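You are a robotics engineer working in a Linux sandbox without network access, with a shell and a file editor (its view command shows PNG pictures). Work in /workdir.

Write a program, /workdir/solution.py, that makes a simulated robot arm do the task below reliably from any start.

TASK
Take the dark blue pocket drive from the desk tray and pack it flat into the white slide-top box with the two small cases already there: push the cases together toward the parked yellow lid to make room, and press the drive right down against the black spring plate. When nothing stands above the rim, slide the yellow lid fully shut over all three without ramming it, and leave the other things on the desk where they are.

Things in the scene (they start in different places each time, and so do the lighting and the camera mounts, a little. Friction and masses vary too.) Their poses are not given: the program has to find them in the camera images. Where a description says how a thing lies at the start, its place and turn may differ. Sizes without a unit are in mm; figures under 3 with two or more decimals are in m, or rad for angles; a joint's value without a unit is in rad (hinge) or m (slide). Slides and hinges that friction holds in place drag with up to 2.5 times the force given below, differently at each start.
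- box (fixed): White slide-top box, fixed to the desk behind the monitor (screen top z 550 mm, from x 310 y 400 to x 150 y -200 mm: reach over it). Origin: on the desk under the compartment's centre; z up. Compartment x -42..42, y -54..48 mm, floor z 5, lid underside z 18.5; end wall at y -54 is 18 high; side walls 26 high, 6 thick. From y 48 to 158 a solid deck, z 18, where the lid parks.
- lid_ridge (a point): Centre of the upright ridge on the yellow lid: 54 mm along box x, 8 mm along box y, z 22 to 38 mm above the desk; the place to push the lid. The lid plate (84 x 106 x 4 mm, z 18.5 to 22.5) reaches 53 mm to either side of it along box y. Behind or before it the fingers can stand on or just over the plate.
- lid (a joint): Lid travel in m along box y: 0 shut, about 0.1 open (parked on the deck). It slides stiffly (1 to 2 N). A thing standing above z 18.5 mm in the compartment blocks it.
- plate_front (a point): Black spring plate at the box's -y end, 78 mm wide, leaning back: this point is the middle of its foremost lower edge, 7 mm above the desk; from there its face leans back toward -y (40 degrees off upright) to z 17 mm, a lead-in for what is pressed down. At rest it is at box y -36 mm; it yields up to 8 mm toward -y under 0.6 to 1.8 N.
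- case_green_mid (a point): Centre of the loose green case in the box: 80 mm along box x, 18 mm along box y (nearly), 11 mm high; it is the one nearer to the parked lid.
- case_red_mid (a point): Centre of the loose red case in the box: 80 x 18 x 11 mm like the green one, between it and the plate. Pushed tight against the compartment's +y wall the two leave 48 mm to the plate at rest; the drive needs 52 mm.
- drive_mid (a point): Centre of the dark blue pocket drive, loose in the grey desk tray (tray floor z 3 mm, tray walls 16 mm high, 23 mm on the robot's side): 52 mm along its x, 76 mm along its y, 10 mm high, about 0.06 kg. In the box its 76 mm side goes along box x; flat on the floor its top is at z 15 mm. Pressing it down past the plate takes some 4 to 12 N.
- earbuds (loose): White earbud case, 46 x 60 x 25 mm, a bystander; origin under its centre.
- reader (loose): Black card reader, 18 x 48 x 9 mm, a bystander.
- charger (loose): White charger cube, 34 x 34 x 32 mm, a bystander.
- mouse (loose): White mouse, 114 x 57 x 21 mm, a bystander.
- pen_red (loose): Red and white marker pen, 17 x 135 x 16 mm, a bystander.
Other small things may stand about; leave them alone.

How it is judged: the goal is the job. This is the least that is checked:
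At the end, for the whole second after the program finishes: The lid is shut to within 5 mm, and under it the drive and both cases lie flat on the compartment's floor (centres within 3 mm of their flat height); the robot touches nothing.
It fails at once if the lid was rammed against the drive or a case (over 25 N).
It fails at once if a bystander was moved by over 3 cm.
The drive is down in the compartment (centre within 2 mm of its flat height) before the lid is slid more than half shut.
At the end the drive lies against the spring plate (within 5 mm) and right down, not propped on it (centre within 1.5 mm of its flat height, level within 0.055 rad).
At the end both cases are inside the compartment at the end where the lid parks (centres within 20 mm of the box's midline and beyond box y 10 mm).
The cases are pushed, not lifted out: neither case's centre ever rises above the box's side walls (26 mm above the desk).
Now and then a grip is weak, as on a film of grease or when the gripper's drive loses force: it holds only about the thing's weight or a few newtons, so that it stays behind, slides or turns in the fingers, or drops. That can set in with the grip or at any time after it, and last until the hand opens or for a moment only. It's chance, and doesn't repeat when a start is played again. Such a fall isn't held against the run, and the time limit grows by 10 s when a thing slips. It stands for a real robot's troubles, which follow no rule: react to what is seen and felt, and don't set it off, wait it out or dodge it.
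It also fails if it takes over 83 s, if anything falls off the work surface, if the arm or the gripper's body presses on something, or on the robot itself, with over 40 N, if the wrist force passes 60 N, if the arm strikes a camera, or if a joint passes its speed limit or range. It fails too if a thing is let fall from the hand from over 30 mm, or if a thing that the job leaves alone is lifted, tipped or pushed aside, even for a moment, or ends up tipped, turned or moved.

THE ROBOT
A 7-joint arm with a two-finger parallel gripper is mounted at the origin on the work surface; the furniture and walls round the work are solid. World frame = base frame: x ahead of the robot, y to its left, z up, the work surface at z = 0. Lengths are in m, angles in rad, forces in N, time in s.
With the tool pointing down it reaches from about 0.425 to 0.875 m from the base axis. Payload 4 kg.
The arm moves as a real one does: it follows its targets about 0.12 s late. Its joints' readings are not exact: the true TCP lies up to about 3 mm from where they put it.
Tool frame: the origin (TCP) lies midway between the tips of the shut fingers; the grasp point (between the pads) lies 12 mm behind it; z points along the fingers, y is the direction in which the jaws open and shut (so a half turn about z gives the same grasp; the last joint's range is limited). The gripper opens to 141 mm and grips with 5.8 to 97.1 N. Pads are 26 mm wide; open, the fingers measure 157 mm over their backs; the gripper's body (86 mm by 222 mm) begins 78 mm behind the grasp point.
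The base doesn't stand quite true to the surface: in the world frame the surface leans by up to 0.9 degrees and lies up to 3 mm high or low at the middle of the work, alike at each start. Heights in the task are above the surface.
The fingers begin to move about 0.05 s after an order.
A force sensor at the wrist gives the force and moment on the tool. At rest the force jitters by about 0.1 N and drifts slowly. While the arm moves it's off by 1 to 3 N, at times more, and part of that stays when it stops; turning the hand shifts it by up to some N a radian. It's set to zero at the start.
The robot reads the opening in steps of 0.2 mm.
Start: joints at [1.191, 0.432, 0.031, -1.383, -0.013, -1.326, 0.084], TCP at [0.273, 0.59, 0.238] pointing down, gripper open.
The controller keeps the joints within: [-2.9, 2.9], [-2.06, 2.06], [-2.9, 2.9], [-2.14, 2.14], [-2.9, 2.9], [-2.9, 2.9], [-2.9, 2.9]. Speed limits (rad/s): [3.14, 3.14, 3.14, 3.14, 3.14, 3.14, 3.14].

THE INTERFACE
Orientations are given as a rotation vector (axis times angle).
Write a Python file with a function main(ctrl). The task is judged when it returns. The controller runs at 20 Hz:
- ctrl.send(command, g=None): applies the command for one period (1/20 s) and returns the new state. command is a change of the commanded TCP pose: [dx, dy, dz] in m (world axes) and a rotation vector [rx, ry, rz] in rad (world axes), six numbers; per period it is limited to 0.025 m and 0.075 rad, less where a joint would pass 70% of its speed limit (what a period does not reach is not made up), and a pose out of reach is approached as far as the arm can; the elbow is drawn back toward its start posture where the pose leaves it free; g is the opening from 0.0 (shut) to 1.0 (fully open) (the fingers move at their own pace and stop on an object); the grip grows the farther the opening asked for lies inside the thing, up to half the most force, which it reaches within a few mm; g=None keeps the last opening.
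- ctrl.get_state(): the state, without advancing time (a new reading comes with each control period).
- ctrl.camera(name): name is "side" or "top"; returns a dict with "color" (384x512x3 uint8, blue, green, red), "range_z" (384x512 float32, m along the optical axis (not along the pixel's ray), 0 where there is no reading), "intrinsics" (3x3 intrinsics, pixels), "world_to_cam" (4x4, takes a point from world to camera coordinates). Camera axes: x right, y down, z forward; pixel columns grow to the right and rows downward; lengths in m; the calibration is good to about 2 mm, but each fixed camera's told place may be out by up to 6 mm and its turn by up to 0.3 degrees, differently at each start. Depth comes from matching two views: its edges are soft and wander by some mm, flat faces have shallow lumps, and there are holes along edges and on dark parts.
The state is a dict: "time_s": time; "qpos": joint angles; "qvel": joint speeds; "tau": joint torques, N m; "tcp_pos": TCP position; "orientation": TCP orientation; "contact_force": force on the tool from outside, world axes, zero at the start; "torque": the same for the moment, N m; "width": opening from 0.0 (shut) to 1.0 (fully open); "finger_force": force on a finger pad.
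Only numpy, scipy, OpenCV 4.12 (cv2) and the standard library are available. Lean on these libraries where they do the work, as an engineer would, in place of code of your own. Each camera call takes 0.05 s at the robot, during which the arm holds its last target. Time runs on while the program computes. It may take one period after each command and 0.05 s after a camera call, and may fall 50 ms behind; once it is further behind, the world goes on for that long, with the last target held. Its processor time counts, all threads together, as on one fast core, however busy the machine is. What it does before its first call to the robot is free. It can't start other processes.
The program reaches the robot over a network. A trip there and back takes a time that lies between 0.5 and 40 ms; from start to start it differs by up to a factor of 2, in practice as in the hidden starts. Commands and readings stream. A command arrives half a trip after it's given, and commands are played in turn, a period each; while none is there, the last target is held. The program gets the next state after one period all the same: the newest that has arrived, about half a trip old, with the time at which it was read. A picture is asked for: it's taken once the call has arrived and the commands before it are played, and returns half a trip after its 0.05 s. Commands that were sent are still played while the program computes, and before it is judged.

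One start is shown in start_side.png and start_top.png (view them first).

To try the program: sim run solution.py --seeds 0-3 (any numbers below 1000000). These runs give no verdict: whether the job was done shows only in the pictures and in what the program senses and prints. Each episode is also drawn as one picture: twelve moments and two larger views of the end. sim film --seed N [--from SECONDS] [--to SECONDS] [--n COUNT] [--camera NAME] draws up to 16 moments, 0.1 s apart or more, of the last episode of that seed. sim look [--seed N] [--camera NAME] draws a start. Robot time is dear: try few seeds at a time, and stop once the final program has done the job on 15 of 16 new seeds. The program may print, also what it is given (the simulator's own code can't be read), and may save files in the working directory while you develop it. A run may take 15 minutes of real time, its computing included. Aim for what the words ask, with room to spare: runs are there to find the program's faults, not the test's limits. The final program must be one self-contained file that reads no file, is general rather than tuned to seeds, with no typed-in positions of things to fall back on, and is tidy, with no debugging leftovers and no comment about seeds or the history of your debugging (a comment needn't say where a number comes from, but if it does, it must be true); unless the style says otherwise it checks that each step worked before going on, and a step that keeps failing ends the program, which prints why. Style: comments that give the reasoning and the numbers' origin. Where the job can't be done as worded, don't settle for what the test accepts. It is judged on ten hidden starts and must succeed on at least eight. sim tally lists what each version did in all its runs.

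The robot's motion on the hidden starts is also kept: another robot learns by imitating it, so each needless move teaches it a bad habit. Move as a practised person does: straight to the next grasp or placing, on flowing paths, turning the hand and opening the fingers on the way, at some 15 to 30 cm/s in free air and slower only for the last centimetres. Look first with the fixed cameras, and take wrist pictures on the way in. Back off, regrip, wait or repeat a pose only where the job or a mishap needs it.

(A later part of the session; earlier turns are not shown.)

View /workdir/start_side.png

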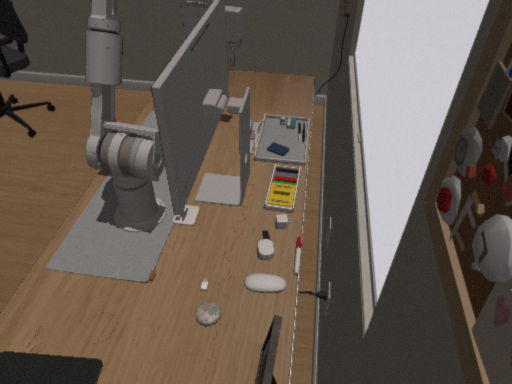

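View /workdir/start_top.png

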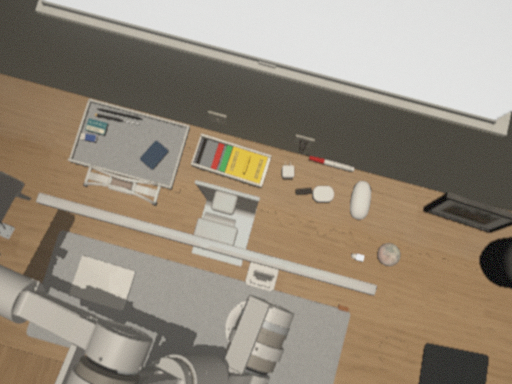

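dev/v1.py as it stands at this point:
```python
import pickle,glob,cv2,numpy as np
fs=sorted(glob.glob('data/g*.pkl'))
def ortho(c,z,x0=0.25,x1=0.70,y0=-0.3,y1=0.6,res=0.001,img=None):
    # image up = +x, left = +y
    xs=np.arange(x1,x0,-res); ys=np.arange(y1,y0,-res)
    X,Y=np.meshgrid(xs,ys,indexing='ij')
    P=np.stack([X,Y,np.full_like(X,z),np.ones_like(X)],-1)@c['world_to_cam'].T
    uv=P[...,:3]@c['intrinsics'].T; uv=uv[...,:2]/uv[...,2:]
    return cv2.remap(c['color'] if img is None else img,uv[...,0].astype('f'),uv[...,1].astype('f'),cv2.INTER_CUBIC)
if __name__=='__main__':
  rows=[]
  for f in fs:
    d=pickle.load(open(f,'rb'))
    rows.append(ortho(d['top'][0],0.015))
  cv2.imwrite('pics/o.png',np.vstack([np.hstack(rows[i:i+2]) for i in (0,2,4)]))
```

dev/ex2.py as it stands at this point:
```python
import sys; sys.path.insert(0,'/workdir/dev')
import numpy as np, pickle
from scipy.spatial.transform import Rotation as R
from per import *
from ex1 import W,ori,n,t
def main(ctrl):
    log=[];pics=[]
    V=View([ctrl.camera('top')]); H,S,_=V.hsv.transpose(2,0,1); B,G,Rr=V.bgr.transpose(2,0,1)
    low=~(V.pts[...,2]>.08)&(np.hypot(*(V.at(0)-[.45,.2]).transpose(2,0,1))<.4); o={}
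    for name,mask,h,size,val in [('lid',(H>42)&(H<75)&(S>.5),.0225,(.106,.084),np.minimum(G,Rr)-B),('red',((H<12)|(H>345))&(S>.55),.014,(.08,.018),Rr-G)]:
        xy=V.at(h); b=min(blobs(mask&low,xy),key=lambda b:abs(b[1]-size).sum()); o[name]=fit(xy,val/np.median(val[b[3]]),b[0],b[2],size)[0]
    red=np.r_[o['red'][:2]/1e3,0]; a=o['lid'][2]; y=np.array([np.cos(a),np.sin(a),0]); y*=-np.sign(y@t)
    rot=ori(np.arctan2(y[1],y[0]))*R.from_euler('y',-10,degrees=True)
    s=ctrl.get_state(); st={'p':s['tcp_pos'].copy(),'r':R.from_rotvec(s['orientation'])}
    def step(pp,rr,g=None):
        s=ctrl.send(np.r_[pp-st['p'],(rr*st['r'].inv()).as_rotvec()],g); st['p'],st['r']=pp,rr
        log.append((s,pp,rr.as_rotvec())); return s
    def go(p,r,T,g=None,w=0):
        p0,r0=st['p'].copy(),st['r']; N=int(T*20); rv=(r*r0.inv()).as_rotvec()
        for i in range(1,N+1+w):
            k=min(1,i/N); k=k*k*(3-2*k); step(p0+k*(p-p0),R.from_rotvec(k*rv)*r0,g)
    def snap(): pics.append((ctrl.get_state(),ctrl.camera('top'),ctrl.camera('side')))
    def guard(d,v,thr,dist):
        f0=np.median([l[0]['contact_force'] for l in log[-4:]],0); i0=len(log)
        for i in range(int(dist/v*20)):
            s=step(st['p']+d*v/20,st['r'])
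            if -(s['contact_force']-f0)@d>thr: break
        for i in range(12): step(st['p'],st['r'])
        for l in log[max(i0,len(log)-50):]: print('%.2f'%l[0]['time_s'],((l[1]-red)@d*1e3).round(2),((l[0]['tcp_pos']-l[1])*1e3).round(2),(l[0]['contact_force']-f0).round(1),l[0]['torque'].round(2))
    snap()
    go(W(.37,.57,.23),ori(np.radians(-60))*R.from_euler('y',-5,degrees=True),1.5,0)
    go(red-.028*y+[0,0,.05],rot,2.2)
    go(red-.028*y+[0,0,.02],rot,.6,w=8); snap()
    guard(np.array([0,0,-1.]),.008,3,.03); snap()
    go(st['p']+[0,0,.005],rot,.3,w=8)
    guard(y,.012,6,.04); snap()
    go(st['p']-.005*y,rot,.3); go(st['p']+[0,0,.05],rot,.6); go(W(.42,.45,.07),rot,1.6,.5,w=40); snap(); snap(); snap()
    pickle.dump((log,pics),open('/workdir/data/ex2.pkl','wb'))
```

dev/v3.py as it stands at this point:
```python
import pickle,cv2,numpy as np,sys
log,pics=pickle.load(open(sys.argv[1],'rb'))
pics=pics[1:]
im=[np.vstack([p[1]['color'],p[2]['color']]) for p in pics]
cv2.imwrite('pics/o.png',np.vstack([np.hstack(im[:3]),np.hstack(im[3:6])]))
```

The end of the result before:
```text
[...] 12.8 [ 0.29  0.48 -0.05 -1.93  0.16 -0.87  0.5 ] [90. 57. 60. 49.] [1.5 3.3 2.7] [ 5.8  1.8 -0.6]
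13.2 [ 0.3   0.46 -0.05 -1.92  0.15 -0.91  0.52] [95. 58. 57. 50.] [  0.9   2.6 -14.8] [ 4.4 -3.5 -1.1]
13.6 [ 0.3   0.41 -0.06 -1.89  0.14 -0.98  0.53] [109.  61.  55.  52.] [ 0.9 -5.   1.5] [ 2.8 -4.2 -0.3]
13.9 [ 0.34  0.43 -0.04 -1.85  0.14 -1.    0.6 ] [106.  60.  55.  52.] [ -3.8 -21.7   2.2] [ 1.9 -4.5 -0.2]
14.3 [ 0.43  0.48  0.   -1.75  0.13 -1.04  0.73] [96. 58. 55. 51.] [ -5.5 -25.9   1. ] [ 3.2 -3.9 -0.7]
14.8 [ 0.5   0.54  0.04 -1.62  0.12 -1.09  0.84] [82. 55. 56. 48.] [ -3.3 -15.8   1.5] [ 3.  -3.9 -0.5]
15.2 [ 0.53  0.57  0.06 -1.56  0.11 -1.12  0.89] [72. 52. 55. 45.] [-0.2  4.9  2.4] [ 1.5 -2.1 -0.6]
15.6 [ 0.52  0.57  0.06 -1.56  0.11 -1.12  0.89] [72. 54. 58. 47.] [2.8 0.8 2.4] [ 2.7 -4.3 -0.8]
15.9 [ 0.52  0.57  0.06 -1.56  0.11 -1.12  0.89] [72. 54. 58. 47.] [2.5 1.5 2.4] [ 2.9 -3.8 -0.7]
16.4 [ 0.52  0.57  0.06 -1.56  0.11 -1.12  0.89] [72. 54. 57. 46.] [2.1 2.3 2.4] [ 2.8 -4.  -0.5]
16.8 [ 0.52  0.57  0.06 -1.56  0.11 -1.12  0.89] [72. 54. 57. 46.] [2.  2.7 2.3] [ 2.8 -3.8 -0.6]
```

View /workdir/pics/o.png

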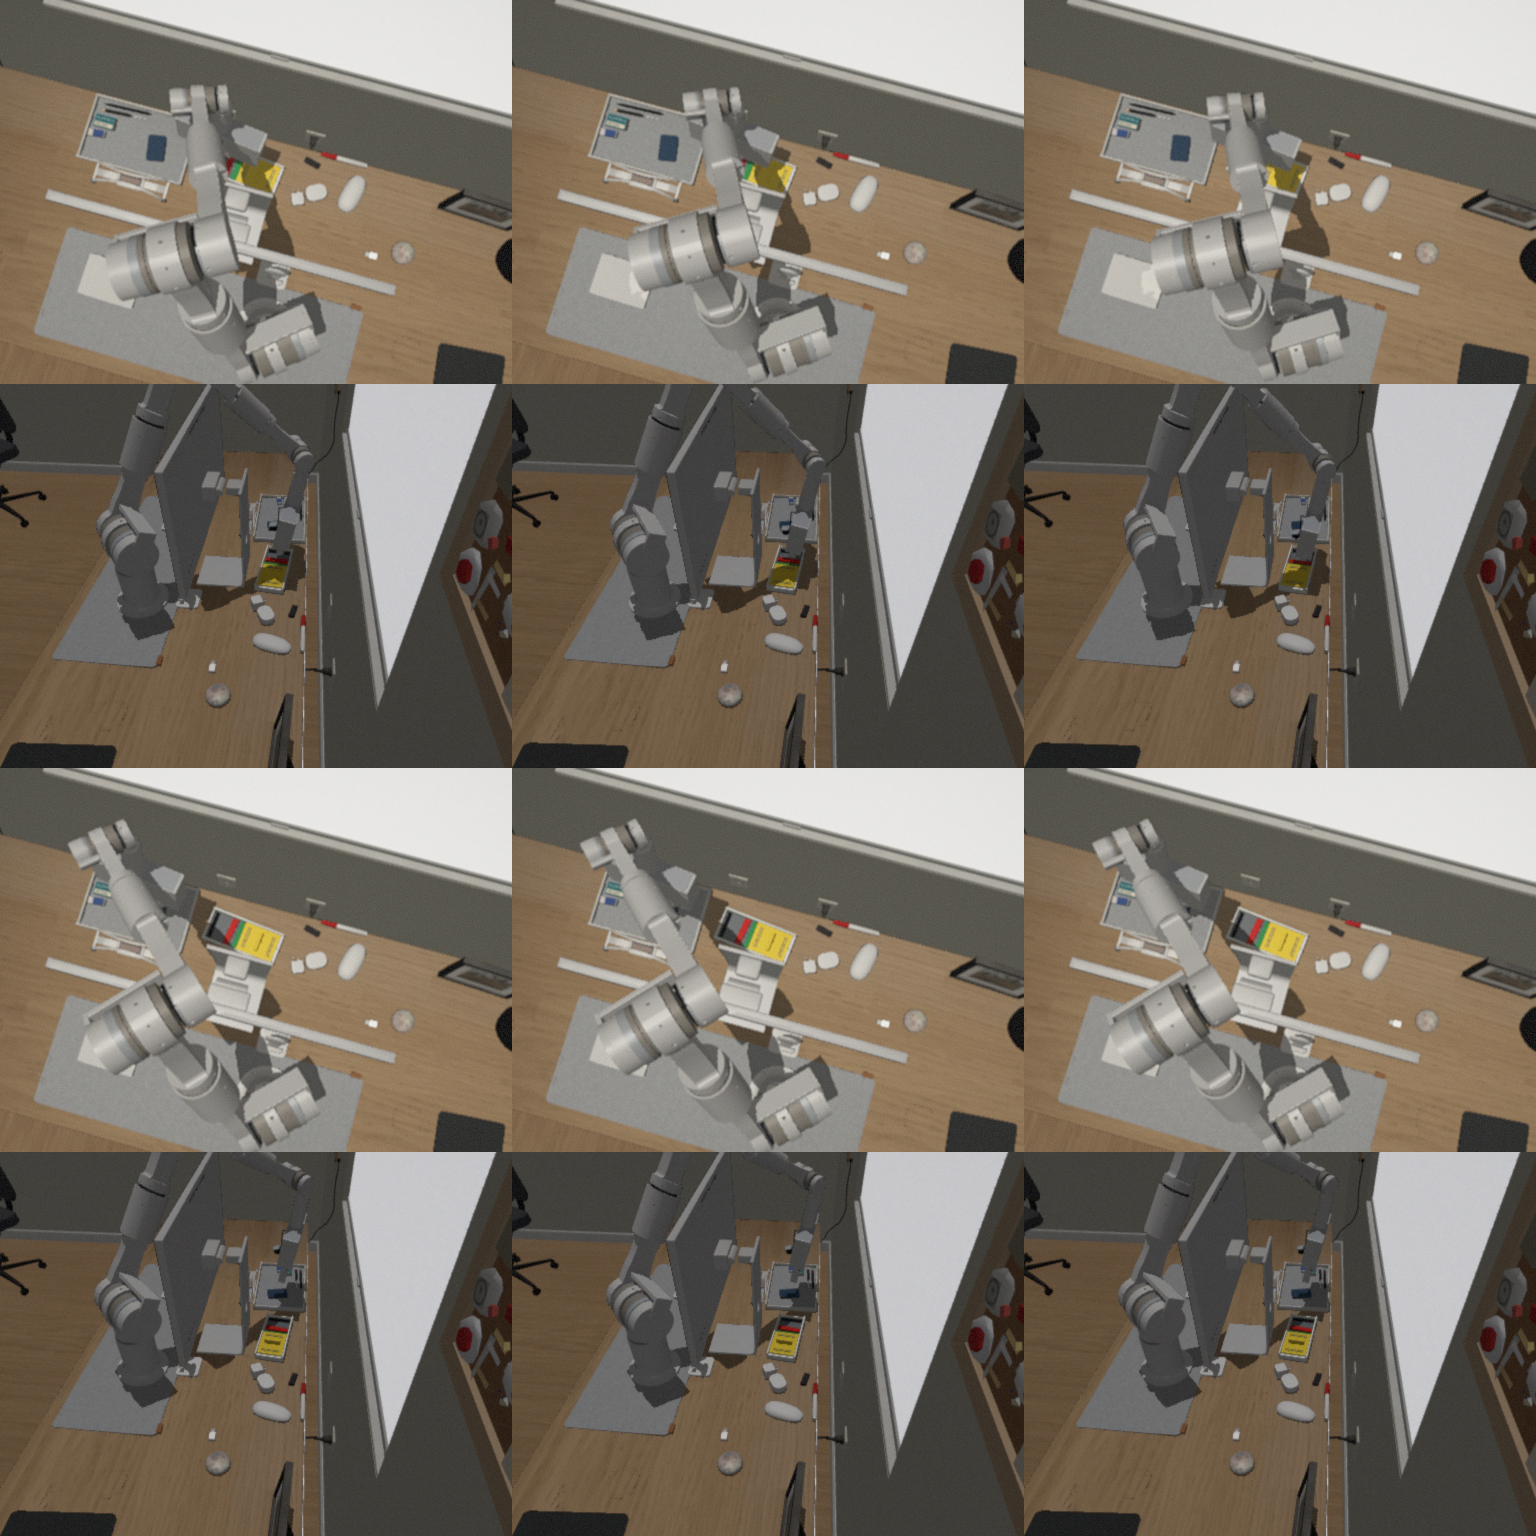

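```bash
cd /workdir; cat > solution.py <<'E'
"""Pack the pocket drive into the slide-top box and shut the lid.

Order of work: push the cases up to the lid's end, fetch the drive, lay it on
the spring plate, press it down, slide the lid shut.

The cameras may be out by a centimetre, but by nearly the same amount all over
the work area. So they are trusted for where things lie relative to the box,
and the box itself is placed by touch while the cases are pushed.

Units are m, rad, N and s. "Box coordinates" are those of the task.
"""
from collections import deque, namedtuple

import cv2
import numpy as np
from scipy.optimize import least_squares
from scipy.spatial.transform import Rotation
from scipy.special import expit

# ---- Sizes given by the task -------------------------------------------------
PERIOD = 0.05
START_TCP = np.array([0.273, 0.590, 0.238])
FULL_OPENING = 0.141
FINGER = 0.008                  # thickness of a finger: (157 - 141) / 2 mm
PAD_HALF = 0.013
MONITOR_ENDS = np.array([[0.310, 0.400], [0.150, -0.200]])
TRAY_FLOOR = 0.003
BOX_FLOOR = 0.005
SIDE_WALL_TOP = 0.026
CASES_FACE = 0.012              # box y of the red case's free face, pushed tight
CASE_WIDTH = 0.018
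DRIVE_WIDTH = 0.052
DRIVE_HEIGHT = 0.010
RIDGE_HALF = 0.004

# ---- Measured on the robot ---------------------------------------------------
SENSOR_TO_TCP = 0.225           # moment over force when pushing sideways
PLATE_SEEN_Y = -0.042           # box y of the middle of the plate's black patch
RIDGE_SHUT_Y = -0.003           # box y of the ridge with the lid at its stop

# ---- Choices -----------------------------------------------------------------
# With the hand upright, the forearm would lie on the monitor's top edge at the
# tray. Leaning the wrist away from the robot lifts it clear; much more lean
# would bring the elbow down on that edge. The lean is about the jaws' axis, so
# the pads stay parallel to the drive's sides.
LEAN = np.radians(10)
HAND = Rotation.from_euler("y", np.pi - LEAN)   # tool frame in a thing's frame
TIP = np.array([PAD_HALF, 0, 0])                # lowest finger corner, tool frame
GRIP_X = -0.011                 # the tip's x when the pads' bite is mid-drive
GRIP_RISE = 0.0035              # the drive sticks out this far below the tip
SEATED_Y = CASES_FACE - DRIVE_WIDTH / 2
LAY_Y = SEATED_Y - 0.0025       # leaves a gap to the red case on the way down
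LAY_Z = 0.019                   # fingers just over cases, plate and end wall
TRAVEL_Z = 0.048                # clears the ridge (38 mm), the tallest part
PRESS_OPENING = 0.024           # one finger near each long edge of the drive

FAST, NEAR, CREEP = 0.25, 0.06, 0.012   # free air, last centimetres, feeling
TURN_RATE = 0.9
TOUCH = 3.0                     # above the sensor's wander at creeping speed
BUMP = 20.0                     # a force that no free move should meet
TRIES = 4

DOWN = np.array([0.0, 0.0, -1.0])
ALONG = np.array([0.0, 1.0, 0.0])


class Failure(Exception):
    """The job cannot go on; the message says why."""


def turn(angle):
    return Rotation.from_euler("z", angle)


def to_local(xy, centre, yaw):
    """Points of the plane, seen from a frame at centre turned by yaw."""
    return (xy - centre) @ turn(yaw).as_matrix()[:2, :2]


# ---- Seeing ------------------------------------------------------------------
# size: long and short side; height: of the outline's middle above the desk;
# mask(hue in degrees, saturation): finds the thing; score(b, g, r): grows
# evenly with the share of a pixel that it covers, which locates its edges.
Look = namedtuple("Look", "size height mask score")
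LID = Look((0.106, 0.084), 0.0225,
           lambda h, s: (h > 41) & (h < 80) & (s > 0.45),
           lambda b, g, r: np.minimum(g, r) - b)
RED_CASE = Look((0.080, 0.018), 0.015,
                lambda h, s: ((h < 12) | (h > 345)) & (s > 0.5),
                lambda b, g, r: r - g)
DRIVE = Look((0.076, 0.052), 0.008,
             lambda h, s: (h > 190) & (h < 240) & (s > 0.22),
             lambda b, g, r: b - r)


class Picture:
    """One camera picture, measured against the desk plane seen in it."""

    def __init__(self, shot, plane=None):
        pose = np.linalg.inv(shot["world_to_cam"])
        depth = shot["range_z"]
        rows, cols = np.indices(depth.shape)
        self.eye = pose[:3, 3]
        self.rays = np.dstack([cols, rows, np.ones_like(rows)]) @ (
            pose[:3, :3] @ np.linalg.inv(shot["intrinsics"])).T
        self.points = self.eye + self.rays * np.where(depth > 0, depth, np.nan)[..., None]
        self.bgr = shot["color"].astype(np.float32)
        self.hsv = cv2.cvtColor(cv2.GaussianBlur(self.bgr, (0, 0), 0.8) / 255, cv2.COLOR_BGR2HSV)
        self.plane = self._fit_desk() if plane is None else plane

    def _fit_desk(self):
        """(a, b, c) of z = a x + b y + c, from the wood-coloured points near z 0."""
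        points, bgr = self.points[::2, ::2], self.bgr[::2, ::2]
        points = points[(abs(points[..., 2]) < 0.03) & (bgr[..., 2] > 1.2 * bgr[..., 0])
                        & (np.hypot(points[..., 0], points[..., 1]) < 0.8)]
        if len(points) < 200:
            raise Failure("the desk is not visible")
        design = np.c_[points[:, :2], np.ones(len(points))]
        keep = slice(None)
        for tolerance in (0.010, 0.006, 0.005, 0.005):      # depth noise is 2.5 mm
            plane = np.linalg.lstsq(design[keep], points[keep, 2], rcond=None)[0]
            keep = abs(design @ plane - points[:, 2]) < tolerance
        return plane

    def ground(self, height):
        """World xy of each pixel, were it that high above the desk."""
        normal = np.r_[-self.plane[:2], 1]
        reach = (self.plane[2] + height - self.eye @ normal) / (self.rays @ normal)
        return self.eye[:2] + self.rays[..., :2] * reach[..., None]

    def find(self, look, near=None, free_height=False):
        """(centre, heading of the long side) of a coloured rectangle, or None.

        near: (xy, radius) to search within. free_height: the thing may lie on
        something, so its height is read from the depth.
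        """
        xy = self.ground(look.height)
        mask = look.mask(self.hsv[..., 0], self.hsv[..., 1]) & ~(abs(self.points[..., 2]) > 0.08)
        centre, radius = near or (np.zeros(2), 0.875)       # else all within reach
        mask &= np.linalg.norm(xy - centre, axis=2) < radius
        _, labels, stats, _ = cv2.connectedComponentsWithStats(mask.astype(np.uint8))
        best, best_misfit = None, 0.035     # both sides together; a pixel is 3 mm
        for label in 1 + np.flatnonzero(stats[1:, cv2.CC_STAT_AREA] > 30):
            blob = labels == label
            _, sides, degrees = cv2.minAreaRect(xy[blob].astype(np.float32))
            misfit = abs(np.sort(sides)[::-1] - look.size).sum()
            if misfit < best_misfit:
                best_misfit = misfit
                best = blob, np.radians(degrees + (90 if sides[0] < sides[1] else 0))
        if best is None:
            return None
        blob, yaw = best
        if free_height:
            tops = self.points[blob] @ np.r_[-self.plane[:2], 1] - self.plane[2]
            if np.isfinite(tops).sum() > 20:
                xy = self.ground(np.nanmedian(tops) - DRIVE_HEIGHT / 2)
        score = look.score(*cv2.split(self.bgr))
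        return fit_rectangle(xy, score / np.median(score[blob]), xy[blob].mean(0), yaw, look.size)

    def plate_offset(self, lid_centre, box_yaw):
        """Box y of the plate's black patch, counted from the lid's centre."""
        local = to_local(self.ground(0.012), lid_centre, box_yaw)
        # With the lid parked, the plate is some 14 cm from its centre.
        strip = (abs(local[..., 0]) < 0.030) & (abs(local[..., 1] + 0.140) < 0.028)
        y, grey = local[..., 1][strip], self.bgr[strip].max(1)
        weight = np.maximum(np.percentile(grey, 3) + 0.35 * np.ptp(np.percentile(grey, [3, 90])) - grey, 0)
        middle = np.average(y, weights=weight)
        return np.average(y, weights=weight * (abs(y - middle) < 0.008))


def fit_rectangle(xy, score, centre, yaw, size):
    """Sub-pixel centre and heading of a blurred rectangle that scores 1 on 0."""
    half = np.array(size) / 2
    window = (abs(to_local(xy, centre, yaw)) < half + 0.008).all(2)
    xy, score = xy[window], score[window]

    def residual(p):
        inside = expit((p[3:5] - abs(to_local(xy, p[:2], p[2]))) / 0.0013)  # half-pixel blur
        return p[5] + p[6] * inside.prod(1) - score

    p = least_squares(residual, np.r_[centre, yaw, half, 0, 1], loss="soft_l1", f_scale=0.1,
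                      x_scale=[1e-3, 1e-3, 0.03, 1e-3, 1e-3, 0.1, 0.1]).x
    return p[:2], p[2]


class Frame:
    """A frame standing on the desk, in the robot's coordinates."""

    def __init__(self, origin, rotation):
        self.origin, self.rotation = origin, rotation

    def world(self, point):
        return self.origin + self.rotation.apply(point)

    def local(self, point):
        return self.rotation.inv().apply(point - self.origin)

    def child(self, x, y, yaw):
        return Frame(self.world([x, y, 0]), self.rotation * turn(yaw))

    def at(self, x, y, z, speed, opening):
        """A waypoint with the jaws along this frame's y."""
        return Waypoint(self.world([x, y, z]), self.rotation * HAND, speed, opening)


class Scene:
    """The box's frame, and what the top camera sees relative to it."""

    def __init__(self, ctrl):
        self.ctrl = ctrl
        top, side = Picture(ctrl.camera("top")), Picture(ctrl.camera("side"))
        self.plane = top.plane
        lid = top.find(LID)
        if lid is None:
            raise Failure("the yellow lid was not found")
        lid_centre, lid_yaw = lid
        red = top.find(RED_CASE, near=(lid_centre, 0.14))
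        if red is None:
            raise Failure("the red case was not found")

        # Box y runs along the lid's long side, away from the red case.
        towards_red = np.sign(to_local(red[0], lid_centre, lid_yaw)[0])
        self.seen_yaw = lid_yaw + towards_red * np.pi / 2
        self.ridge_y = PLATE_SEEN_Y - top.plate_offset(lid_centre, self.seen_yaw)
        self.seen_origin = lid_centre - turn(self.seen_yaw).apply(self.ridge_y * ALONG)[:2]
        self.red_y = self.in_box(*red)[1]
        self.drive = self.find_drive(top)
        if self.drive is None:
            raise Failure("the drive was not found")

        # The two cameras err independently, so their mean is the better guess.
        origin, plane = self.seen_origin, (top.plane + side.plane) / 2
        second_look = side.find(LID, near=(lid_centre, 0.10))
        if second_look is not None:
            origin = origin + (second_look[0] - lid_centre) / 2
        slope = Rotation.from_rotvec([plane[1], -plane[0], 0])
        self.box = Frame(np.r_[origin, plane @ np.r_[origin, 1]], slope * turn(self.seen_yaw))

    def in_box(self, centre, yaw):
        """Box x, y and the smallest turn from box x, of a thing in a top picture."""
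        x, y = to_local(centre, self.seen_origin, self.seen_yaw)
        return x, y, (yaw - self.seen_yaw + np.pi / 2) % np.pi - np.pi / 2

    def picture(self):
        return Picture(self.ctrl.camera("top"), self.plane)

    def find_drive(self, picture, free_height=False):
        seen = picture.find(DRIVE, free_height=free_height)
        return seen and self.in_box(*seen)

    def find_red_y(self, picture):
        seen = picture.find(RED_CASE, near=(self.seen_origin, 0.08))
        return seen and self.in_box(*seen)[1]


# ---- Moving ------------------------------------------------------------------
# The leg that ends at a waypoint is run at its speed; tip is the place of TIP.
Waypoint = namedtuple("Waypoint", "tip rotation speed opening")
# Stop once the force against a world direction passes limit, from leg `leg` on.
Guard = namedtuple("Guard", "direction limit leg")
# Where the tip stopped, and the force and the moment about the tip met there.
Contact = namedtuple("Contact", "tip force moment")


class Dropped(Exception):
    """The fingers no longer hold the drive."""


class Arm:
    """Runs the finger tip along rounded paths and stops it on contact."""

    SMOOTHING = np.hanning(11)[1:-1] / np.hanning(11).sum()

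    def __init__(self, ctrl):
        self.ctrl = ctrl
        self.state = ctrl.get_state()
        # Commands add up from the nominal start, which the first reading
        # misses by some mm because the arm sags at rest.
        read = Rotation.from_rotvec(self.state["orientation"])
        self.rotation = Rotation.align_vectors([DOWN], [read.apply([0, 0, 1])])[0] * read
        self.tip = START_TCP + self.rotation.apply(TIP)
        self.opening = FULL_OPENING
        self.holding = False
        self.wrenches = deque([np.zeros(6)], maxlen=5)

    @property
    def width(self):
        return self.state["width"] * FULL_OPENING

    @property
    def measured_tip(self):
        return self.state["tcp_pos"] + Rotation.from_rotvec(self.state["orientation"]).apply(TIP)

    def step(self, tip, rotation, opening):
        shift = (tip - rotation.apply(TIP)) - (self.tip - self.rotation.apply(TIP))
        spin = (rotation * self.rotation.inv()).as_rotvec()
        self.state = self.ctrl.send(np.r_[shift, spin], opening / FULL_OPENING)
        self.tip, self.rotation, self.opening = tip, rotation, opening
        self.wrenches.append(np.r_[self.state["contact_force"], self.state["torque"]])

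    def here(self, rise, speed, opening):
        """A waypoint straight above the tip."""
        return Waypoint(self.tip - rise * DOWN, self.rotation, speed, opening)

    def move(self, waypoints, guard=None):
        """Follow the waypoints. Returns the Contact that tripped the guard, if any."""
        start = self.rotation
        knots = np.array([np.r_[self.tip, 0, 0, 0, self.opening]] + [
            np.r_[w.tip, (w.rotation * start.inv()).as_rotvec(), w.opening] for w in waypoints])
        legs = np.diff(knots, axis=0)
        durations = np.maximum.reduce([
            np.linalg.norm(legs[:, :3], axis=1) / [w.speed for w in waypoints],
            np.linalg.norm(legs[:, 3:6], axis=1) / TURN_RATE,
            abs(legs[:, 6]) / 0.13 + 1e-3])             # the jaws' own pace
        times = np.r_[0, np.cumsum(durations)]
        # A moving average over the polyline rounds corners and speed changes.
        span = len(self.SMOOTHING) - 1
        ticks = np.arange(1 - span, np.ceil(times[-1] / PERIOD) + span + 1) * PERIOD
        path = np.transpose([np.convolve(np.interp(ticks, times, column), self.SMOOTHING, "valid")
                             for column in knots.T])
        # The sensor's offset wanders, so it is taken anew as the guarded leg begins.
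        armed = int(times[guard.leg] / PERIOD) + span // 2 if guard else len(path)
        zero = None
        for i, p in enumerate(path):
            if i == armed:
                zero = np.median(self.wrenches, axis=0)
            self.step(p[:3], Rotation.from_rotvec(p[3:6]) * start, float(np.clip(p[6], 0, FULL_OPENING)))
            if self.holding and self.width < DRIVE_WIDTH - 0.005:
                self.holding = False
                raise Dropped
            if zero is not None:
                force, moment = np.split(self.wrenches[-1] - zero, 2)
                if -force @ guard.direction > guard.limit:
                    lever = self.rotation.apply(TIP + [0, 0, SENSOR_TO_TCP])
                    contact = Contact(self.measured_tip, force, moment - np.cross(lever, force))
                    # The target has run ahead into the obstacle: take it back.
                    ahead = (self.tip - contact.tip) @ guard.direction
                    self.step(self.tip - ahead * guard.direction, self.rotation, self.opening)
                    return contact
        return None

    def set_jaws(self, opening):
        """Move the fingers alone and wait until they have stopped."""
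        widths = []
        while len(widths) < 5 or (np.ptp(widths[-3:]) > 0.0005 and len(widths) < 30):
            self.step(self.tip, self.rotation, opening)
            widths.append(self.width)


# ---- The job -----------------------------------------------------------------
def way_round_monitor(arm, box):
    """A waypoint that takes the hand past the monitor's near end, half turned."""
    along = MONITOR_ENDS[0] - MONITOR_ENDS[1]
    along /= np.linalg.norm(along)
    behind = np.array([along[1], -along[0]])
    # Keeps the hand's body 5 cm from the screen; at the starting height the
    # forearm passes about as far above it.
    xy = MONITOR_ENDS[0] + 0.10 * along + 0.18 * behind
    half_turn = Rotation.from_rotvec((box.rotation * HAND * arm.rotation.inv()).as_rotvec() / 2)
    return Waypoint(np.r_[xy, arm.tip[2] - 0.01], half_turn * arm.rotation, FAST, FULL_OPENING / 2)


def push_cases(arm, scene, lead_in):
    """Push both cases to the lid's end with shut fingers; correct the box's z and y."""
    box = scene.box
    # Enter 12 mm short of the red case, for the cameras' error; erring the
    # other way only meets the plate's slope.
    y = scene.red_y - CASE_WIDTH / 2 - 0.012 - FINGER
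    for _ in range(TRIES):
        floor = arm.move(lead_in + [box.at(0, y, 0.055, FAST, 0),
                                    box.at(0, y, 0.024, 2 * NEAR, 0),
                                    box.at(0, y, BOX_FLOOR + 0.008, NEAR / 2, 0),
                                    box.at(0, y, BOX_FLOOR - 0.012, CREEP, 0)],
                         Guard(box.rotation.apply(DOWN), TOUCH, -3))
        if floor is None:
            raise Failure("the box's floor was not felt")
        height = box.local(floor.tip)[2]
        sideways = box.rotation.inv().apply(floor.force)[1]
        on_plate = sideways > TOUCH / 2
        if height < BOX_FLOOR + 0.007 and not on_plate:     # a case's top is 11 mm up
            break
        y += 0.006 if on_plate else -0.006
        lead_in = [arm.here(0.015, NEAR, 0)]
    else:
        raise Failure("the fingers did not get in between the plate and the red case")
    box.origin = box.world([0, 0, height - BOX_FLOOR])

    # Pushing low on the case keeps it from tipping or climbing.
    z, tight = BOX_FLOOR + 0.003, CASES_FACE - FINGER
    stop = arm.move([box.at(0, y + 0.002, z, NEAR / 2, 0),
                     box.at(0, max(tight - 0.009, y + 0.006), z, NEAR / 2, 0),
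                     box.at(0, tight + 0.020, z, 1.5 * CREEP, 0)],
                    Guard(box.rotation.apply(ALONG), 5.0, -2))
    error = stop and box.local(stop.tip)[1] - tight
    if stop is None or abs(error) > 0.014:
        raise Failure("the cases did not stop where the box's end should be")
    box.origin = box.world([0, error, 0])
    return [box.at(0, tight - 0.004, z + 0.003, NEAR, 0),
            box.at(0, tight - 0.008, 0.040, 2 * NEAR, 0)]


def grasp_drive(arm, scene, lead_in):
    """Grip the drive across its width, GRIP_RISE above what it lies on."""
    spot = scene.box.child(*scene.drive)
    opening = DRIVE_WIDTH + 0.020
    floor = arm.move(lead_in + [spot.at(GRIP_X, 0, 0.050, FAST, opening),
                                spot.at(GRIP_X, 0, 0.022, 2 * NEAR, opening),
                                spot.at(GRIP_X, 0, TRAY_FLOOR + 0.004, NEAR / 2, opening),
                                spot.at(GRIP_X, 0, -0.008, CREEP, opening)],
                     Guard(spot.rotation.apply(DOWN), TOUCH, -3))
    if floor is None:
        raise Failure("no floor was felt beside the drive")
    height = spot.local(floor.tip)[2]
    print("pick floor", height, floor)
    arm.move([spot.at(GRIP_X, 0, height + GRIP_RISE, NEAR, DRIVE_WIDTH + 0.008)])
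    arm.set_jaws(DRIVE_WIDTH - 0.010)       # far enough inside for the full grip
    print("width", arm.width, arm.state["finger_force"])
    arm.holding = abs(arm.width - DRIVE_WIDTH) < 0.003
    return arm.holding


def lay_drive(arm, scene):
    """Carry the drive over and let it go with one edge on the plate."""
    box, grip = scene.box, arm.opening
    x = GRIP_X
    lead_in = [arm.here(0.030, 2 * NEAR, grip), box.at(x, LAY_Y - 0.060, TRAVEL_Z, FAST, grip)]
    for _ in range(TRIES):
        contact = arm.move(lead_in + [box.at(x, LAY_Y, TRAVEL_Z - 0.004, 0.6 * FAST, grip),
                                      box.at(x, LAY_Y, 0.036, NEAR / 2, grip),
                                      box.at(x, LAY_Y, LAY_Z, 2 * CREEP, grip)],
                           Guard(box.rotation.apply(DOWN), TOUCH, -2))
        print("lay", box.local(arm.measured_tip), contact)
        if contact is None or box.local(contact.tip)[2] < SIDE_WALL_TOP - 0.002:
            break
        # An end has landed on a side wall; the moment tells which.
        x += 0.004 * np.sign(box.rotation.inv().apply(contact.moment)[1])
        lead_in = [arm.here(0.005, NEAR, grip)]
    else:
        raise Failure("the drive does not go in between the side walls")
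    arm.holding = False
    arm.set_jaws(DRIVE_WIDTH + 0.006)


def press_drive(arm, scene):
    """Press the drive past the plate. True if its top ends at the flat height."""
    box, flat = scene.box, BOX_FLOOR + DRIVE_HEIGHT
    contact = arm.move([arm.here(0.013, NEAR, arm.opening),
                        box.at(0, SEATED_Y, 0.032, NEAR, PRESS_OPENING),
                        box.at(0, SEATED_Y, flat + 0.005, NEAR / 2, PRESS_OPENING),
                        box.at(0, SEATED_Y, flat - 0.008, CREEP, PRESS_OPENING)],
                       Guard(box.rotation.apply(DOWN), 16.0, -3))   # the plate takes up to 12 N
    print("press", contact and box.local(contact.tip), contact)
    return contact is not None and abs(box.local(contact.tip)[2] - flat) < 0.001


def shut_lid(arm, scene):
    box = scene.box
    reach = RIDGE_HALF + FINGER
    z = 0.027
    behind = scene.ridge_y + reach + 0.007
    stop = arm.move([arm.here(0.025, 2 * NEAR, arm.opening),
                     box.at(0, 0.030, TRAVEL_Z + 0.004, FAST, 0.008),
                     box.at(0, behind, TRAVEL_Z + 0.004, FAST, 0),
                     box.at(0, behind + 0.002, z, NEAR, 0),
                     box.at(0, behind - 0.010, z, NEAR / 2, 0),
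                     box.at(0, RIDGE_SHUT_Y + reach + 0.008, z, NEAR, 0),
                     box.at(0, RIDGE_SHUT_Y + reach - 0.015, z, 1.5 * CREEP, 0)],
                    Guard(box.rotation.apply(-ALONG), 9.0, -4))
    print("lid", stop and box.local(stop.tip), stop)
    y = box.local(arm.tip)[1]
    arm.move([box.at(0, y + 0.006, z + 0.004, NEAR, 0), box.at(0, y + 0.012, 0.075, 2 * NEAR, 0)])


def main(ctrl):
    try:
        scene = Scene(ctrl)
        arm = Arm(ctrl)
        print("seen", scene.ridge_y, scene.red_y, scene.drive, scene.box.origin)
        before = scene.box.origin
        lead_in = push_cases(arm, scene, [way_round_monitor(arm, scene.box)])
        print("box corr", -scene.box.local(before))
        grasp_drive(arm, scene, lead_in)
        print("red", scene.find_red_y(scene.picture()))
        lay_drive(arm, scene)
        if press_drive(arm, scene):
            shut_lid(arm, scene)
    except Failure as why:
        print("Stopped:", why)
E
cat > dev/wrap.py <<'E'
import sys,pickle,time,os,hashlib
sys.path.insert(0,'/workdir')
import numpy as np
import solution
class Spy:
    def __init__(s,c): s.c=c; s.log=[]; s.pics=[]
    def get_state(s): return s.c.get_state()
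    def send(s,cmd,g=None):
        st=s.c.send(cmd,g); s.log.append((st,np.array(cmd),g)); return st
    def camera(s,n):
        p=s.c.camera(n); s.pics.append((n,len(s.log),p)); return p
def main(ctrl,spy=Spy):
    np.set_printoptions(precision=4,suppress=True,linewidth=200)
    s=spy(ctrl)
    try: solution.main(s)
    finally:
        f='/workdir/data/r_%d_%d.pkl'%(time.time()%1e6,os.getpid()); pickle.dump((s.log,s.pics),open(f,'wb')); print(f)
E
python3 - <<'E'
import solution as S,pickle,glob,time,numpy as np
np.set_printoptions(precision=4,suppress=True)
class C:
    def __init__(s,d): s.d=d
    def camera(s,n): return s.d[n][0]
for f in sorted(glob.glob('data/g*.pkl')):
    t=time.time(); sc=S.Scene(C(pickle.load(open(f,'rb')))); print(np.array([sc.ridge_y,sc.red_y,*sc.drive,sc.seen_yaw]),sc.box.origin,round(time.time()-t,2))
log,pics=pickle.load(open('data/ex2.pkl','rb'))
sc=S.Scene(C({'top':[pics[0][1]],'side':[pics[0][2]]})); print([sc.find_red_y(S.Picture(p[1],sc.plane)) for p in pics[-3:]])
E
```

```text
[ 0.0899  0.0047  0.0135 -0.3177  0.0763  2.8915] [ 0.4454  0.0566 -0.005 ] 0.25
[ 0.0915  0.0072 -0.0289 -0.226  -0.7139  2.9699] [ 0.4595  0.0962 -0.0043] 0.2
[ 0.0949  0.0074  0.0361 -0.2049  0.288   2.7655] [ 0.4612  0.1108 -0.0001] 0.22
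[ 0.0948  0.0072  0.0726 -0.3486  0.3534  2.7819] [ 0.4662  0.0316 -0.    ] 0.21
[ 0.0938  0.008   0.055  -0.282   0.4317  2.774 ] [ 0.4673  0.0976 -0.0035] 0.19
[ 0.0893  0.0065  0.0601 -0.3097 -0.2005  2.8215] [ 0.4838  0.0751 -0.0005] 0.25
[np.float64(0.01107466926843642), np.float64(0.011092839883993892), np.float64(0.011077377077955907)]
```

```bash
cd /workdir; cat > dev/zoom.py <<'E'
import sys; sys.path.insert(0,'/workdir')
import solution as S,pickle,glob,cv2,numpy as np
class C:
    def __init__(s,d): s.d=d
    def camera(s,n): return s.d[n][0]
def boxview(sc,c,h,xr=(-.06,.06),yr=(-.08,.18),s=5000,grid=True):
    X,Y=np.meshgrid(np.arange(*xr,1/s),np.arange(*yr,1/s),indexing='ij')
    xy=sc.seen_origin+np.stack([X,Y],-1)@S.turn(sc.seen_yaw).as_matrix()[:2,:2].T
    P=np.dstack([xy,xy@sc.plane[:2]+sc.plane[2]+h,np.ones_like(X)])@c['world_to_cam'].T
    uv=P[...,:3]@c['intrinsics'].T; uv=(uv[...,:2]/uv[...,2:]).astype('f')
    im=cv2.remap(c['color'],uv[...,0],uv[...,1],cv2.INTER_CUBIC)
    if grid:
      for y in (-.06,-.054,-.036,.012,.03,.048,.158):
        j=int((y-yr[0])*s); cv2.line(im,(j,0),(j,im.shape[0]//2),(255,255,0)); cv2.putText(im,'%d'%(y*1e3),(j,12),0,.4,(0,255,255))
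    return im
if __name__=='__main__':
  log,pics=pickle.load(open('data/ex2.pkl','rb'))
  sc=S.Scene(C({'top':[pics[0][1]],'side':[pics[0][2]]}))
  cv2.imwrite('pics/o.png',np.vstack([boxview(sc,pics[k][1],.016) for k in (0,-1)]))
E
python3 dev/zoom.py
```

View /workdir/pics/o.png

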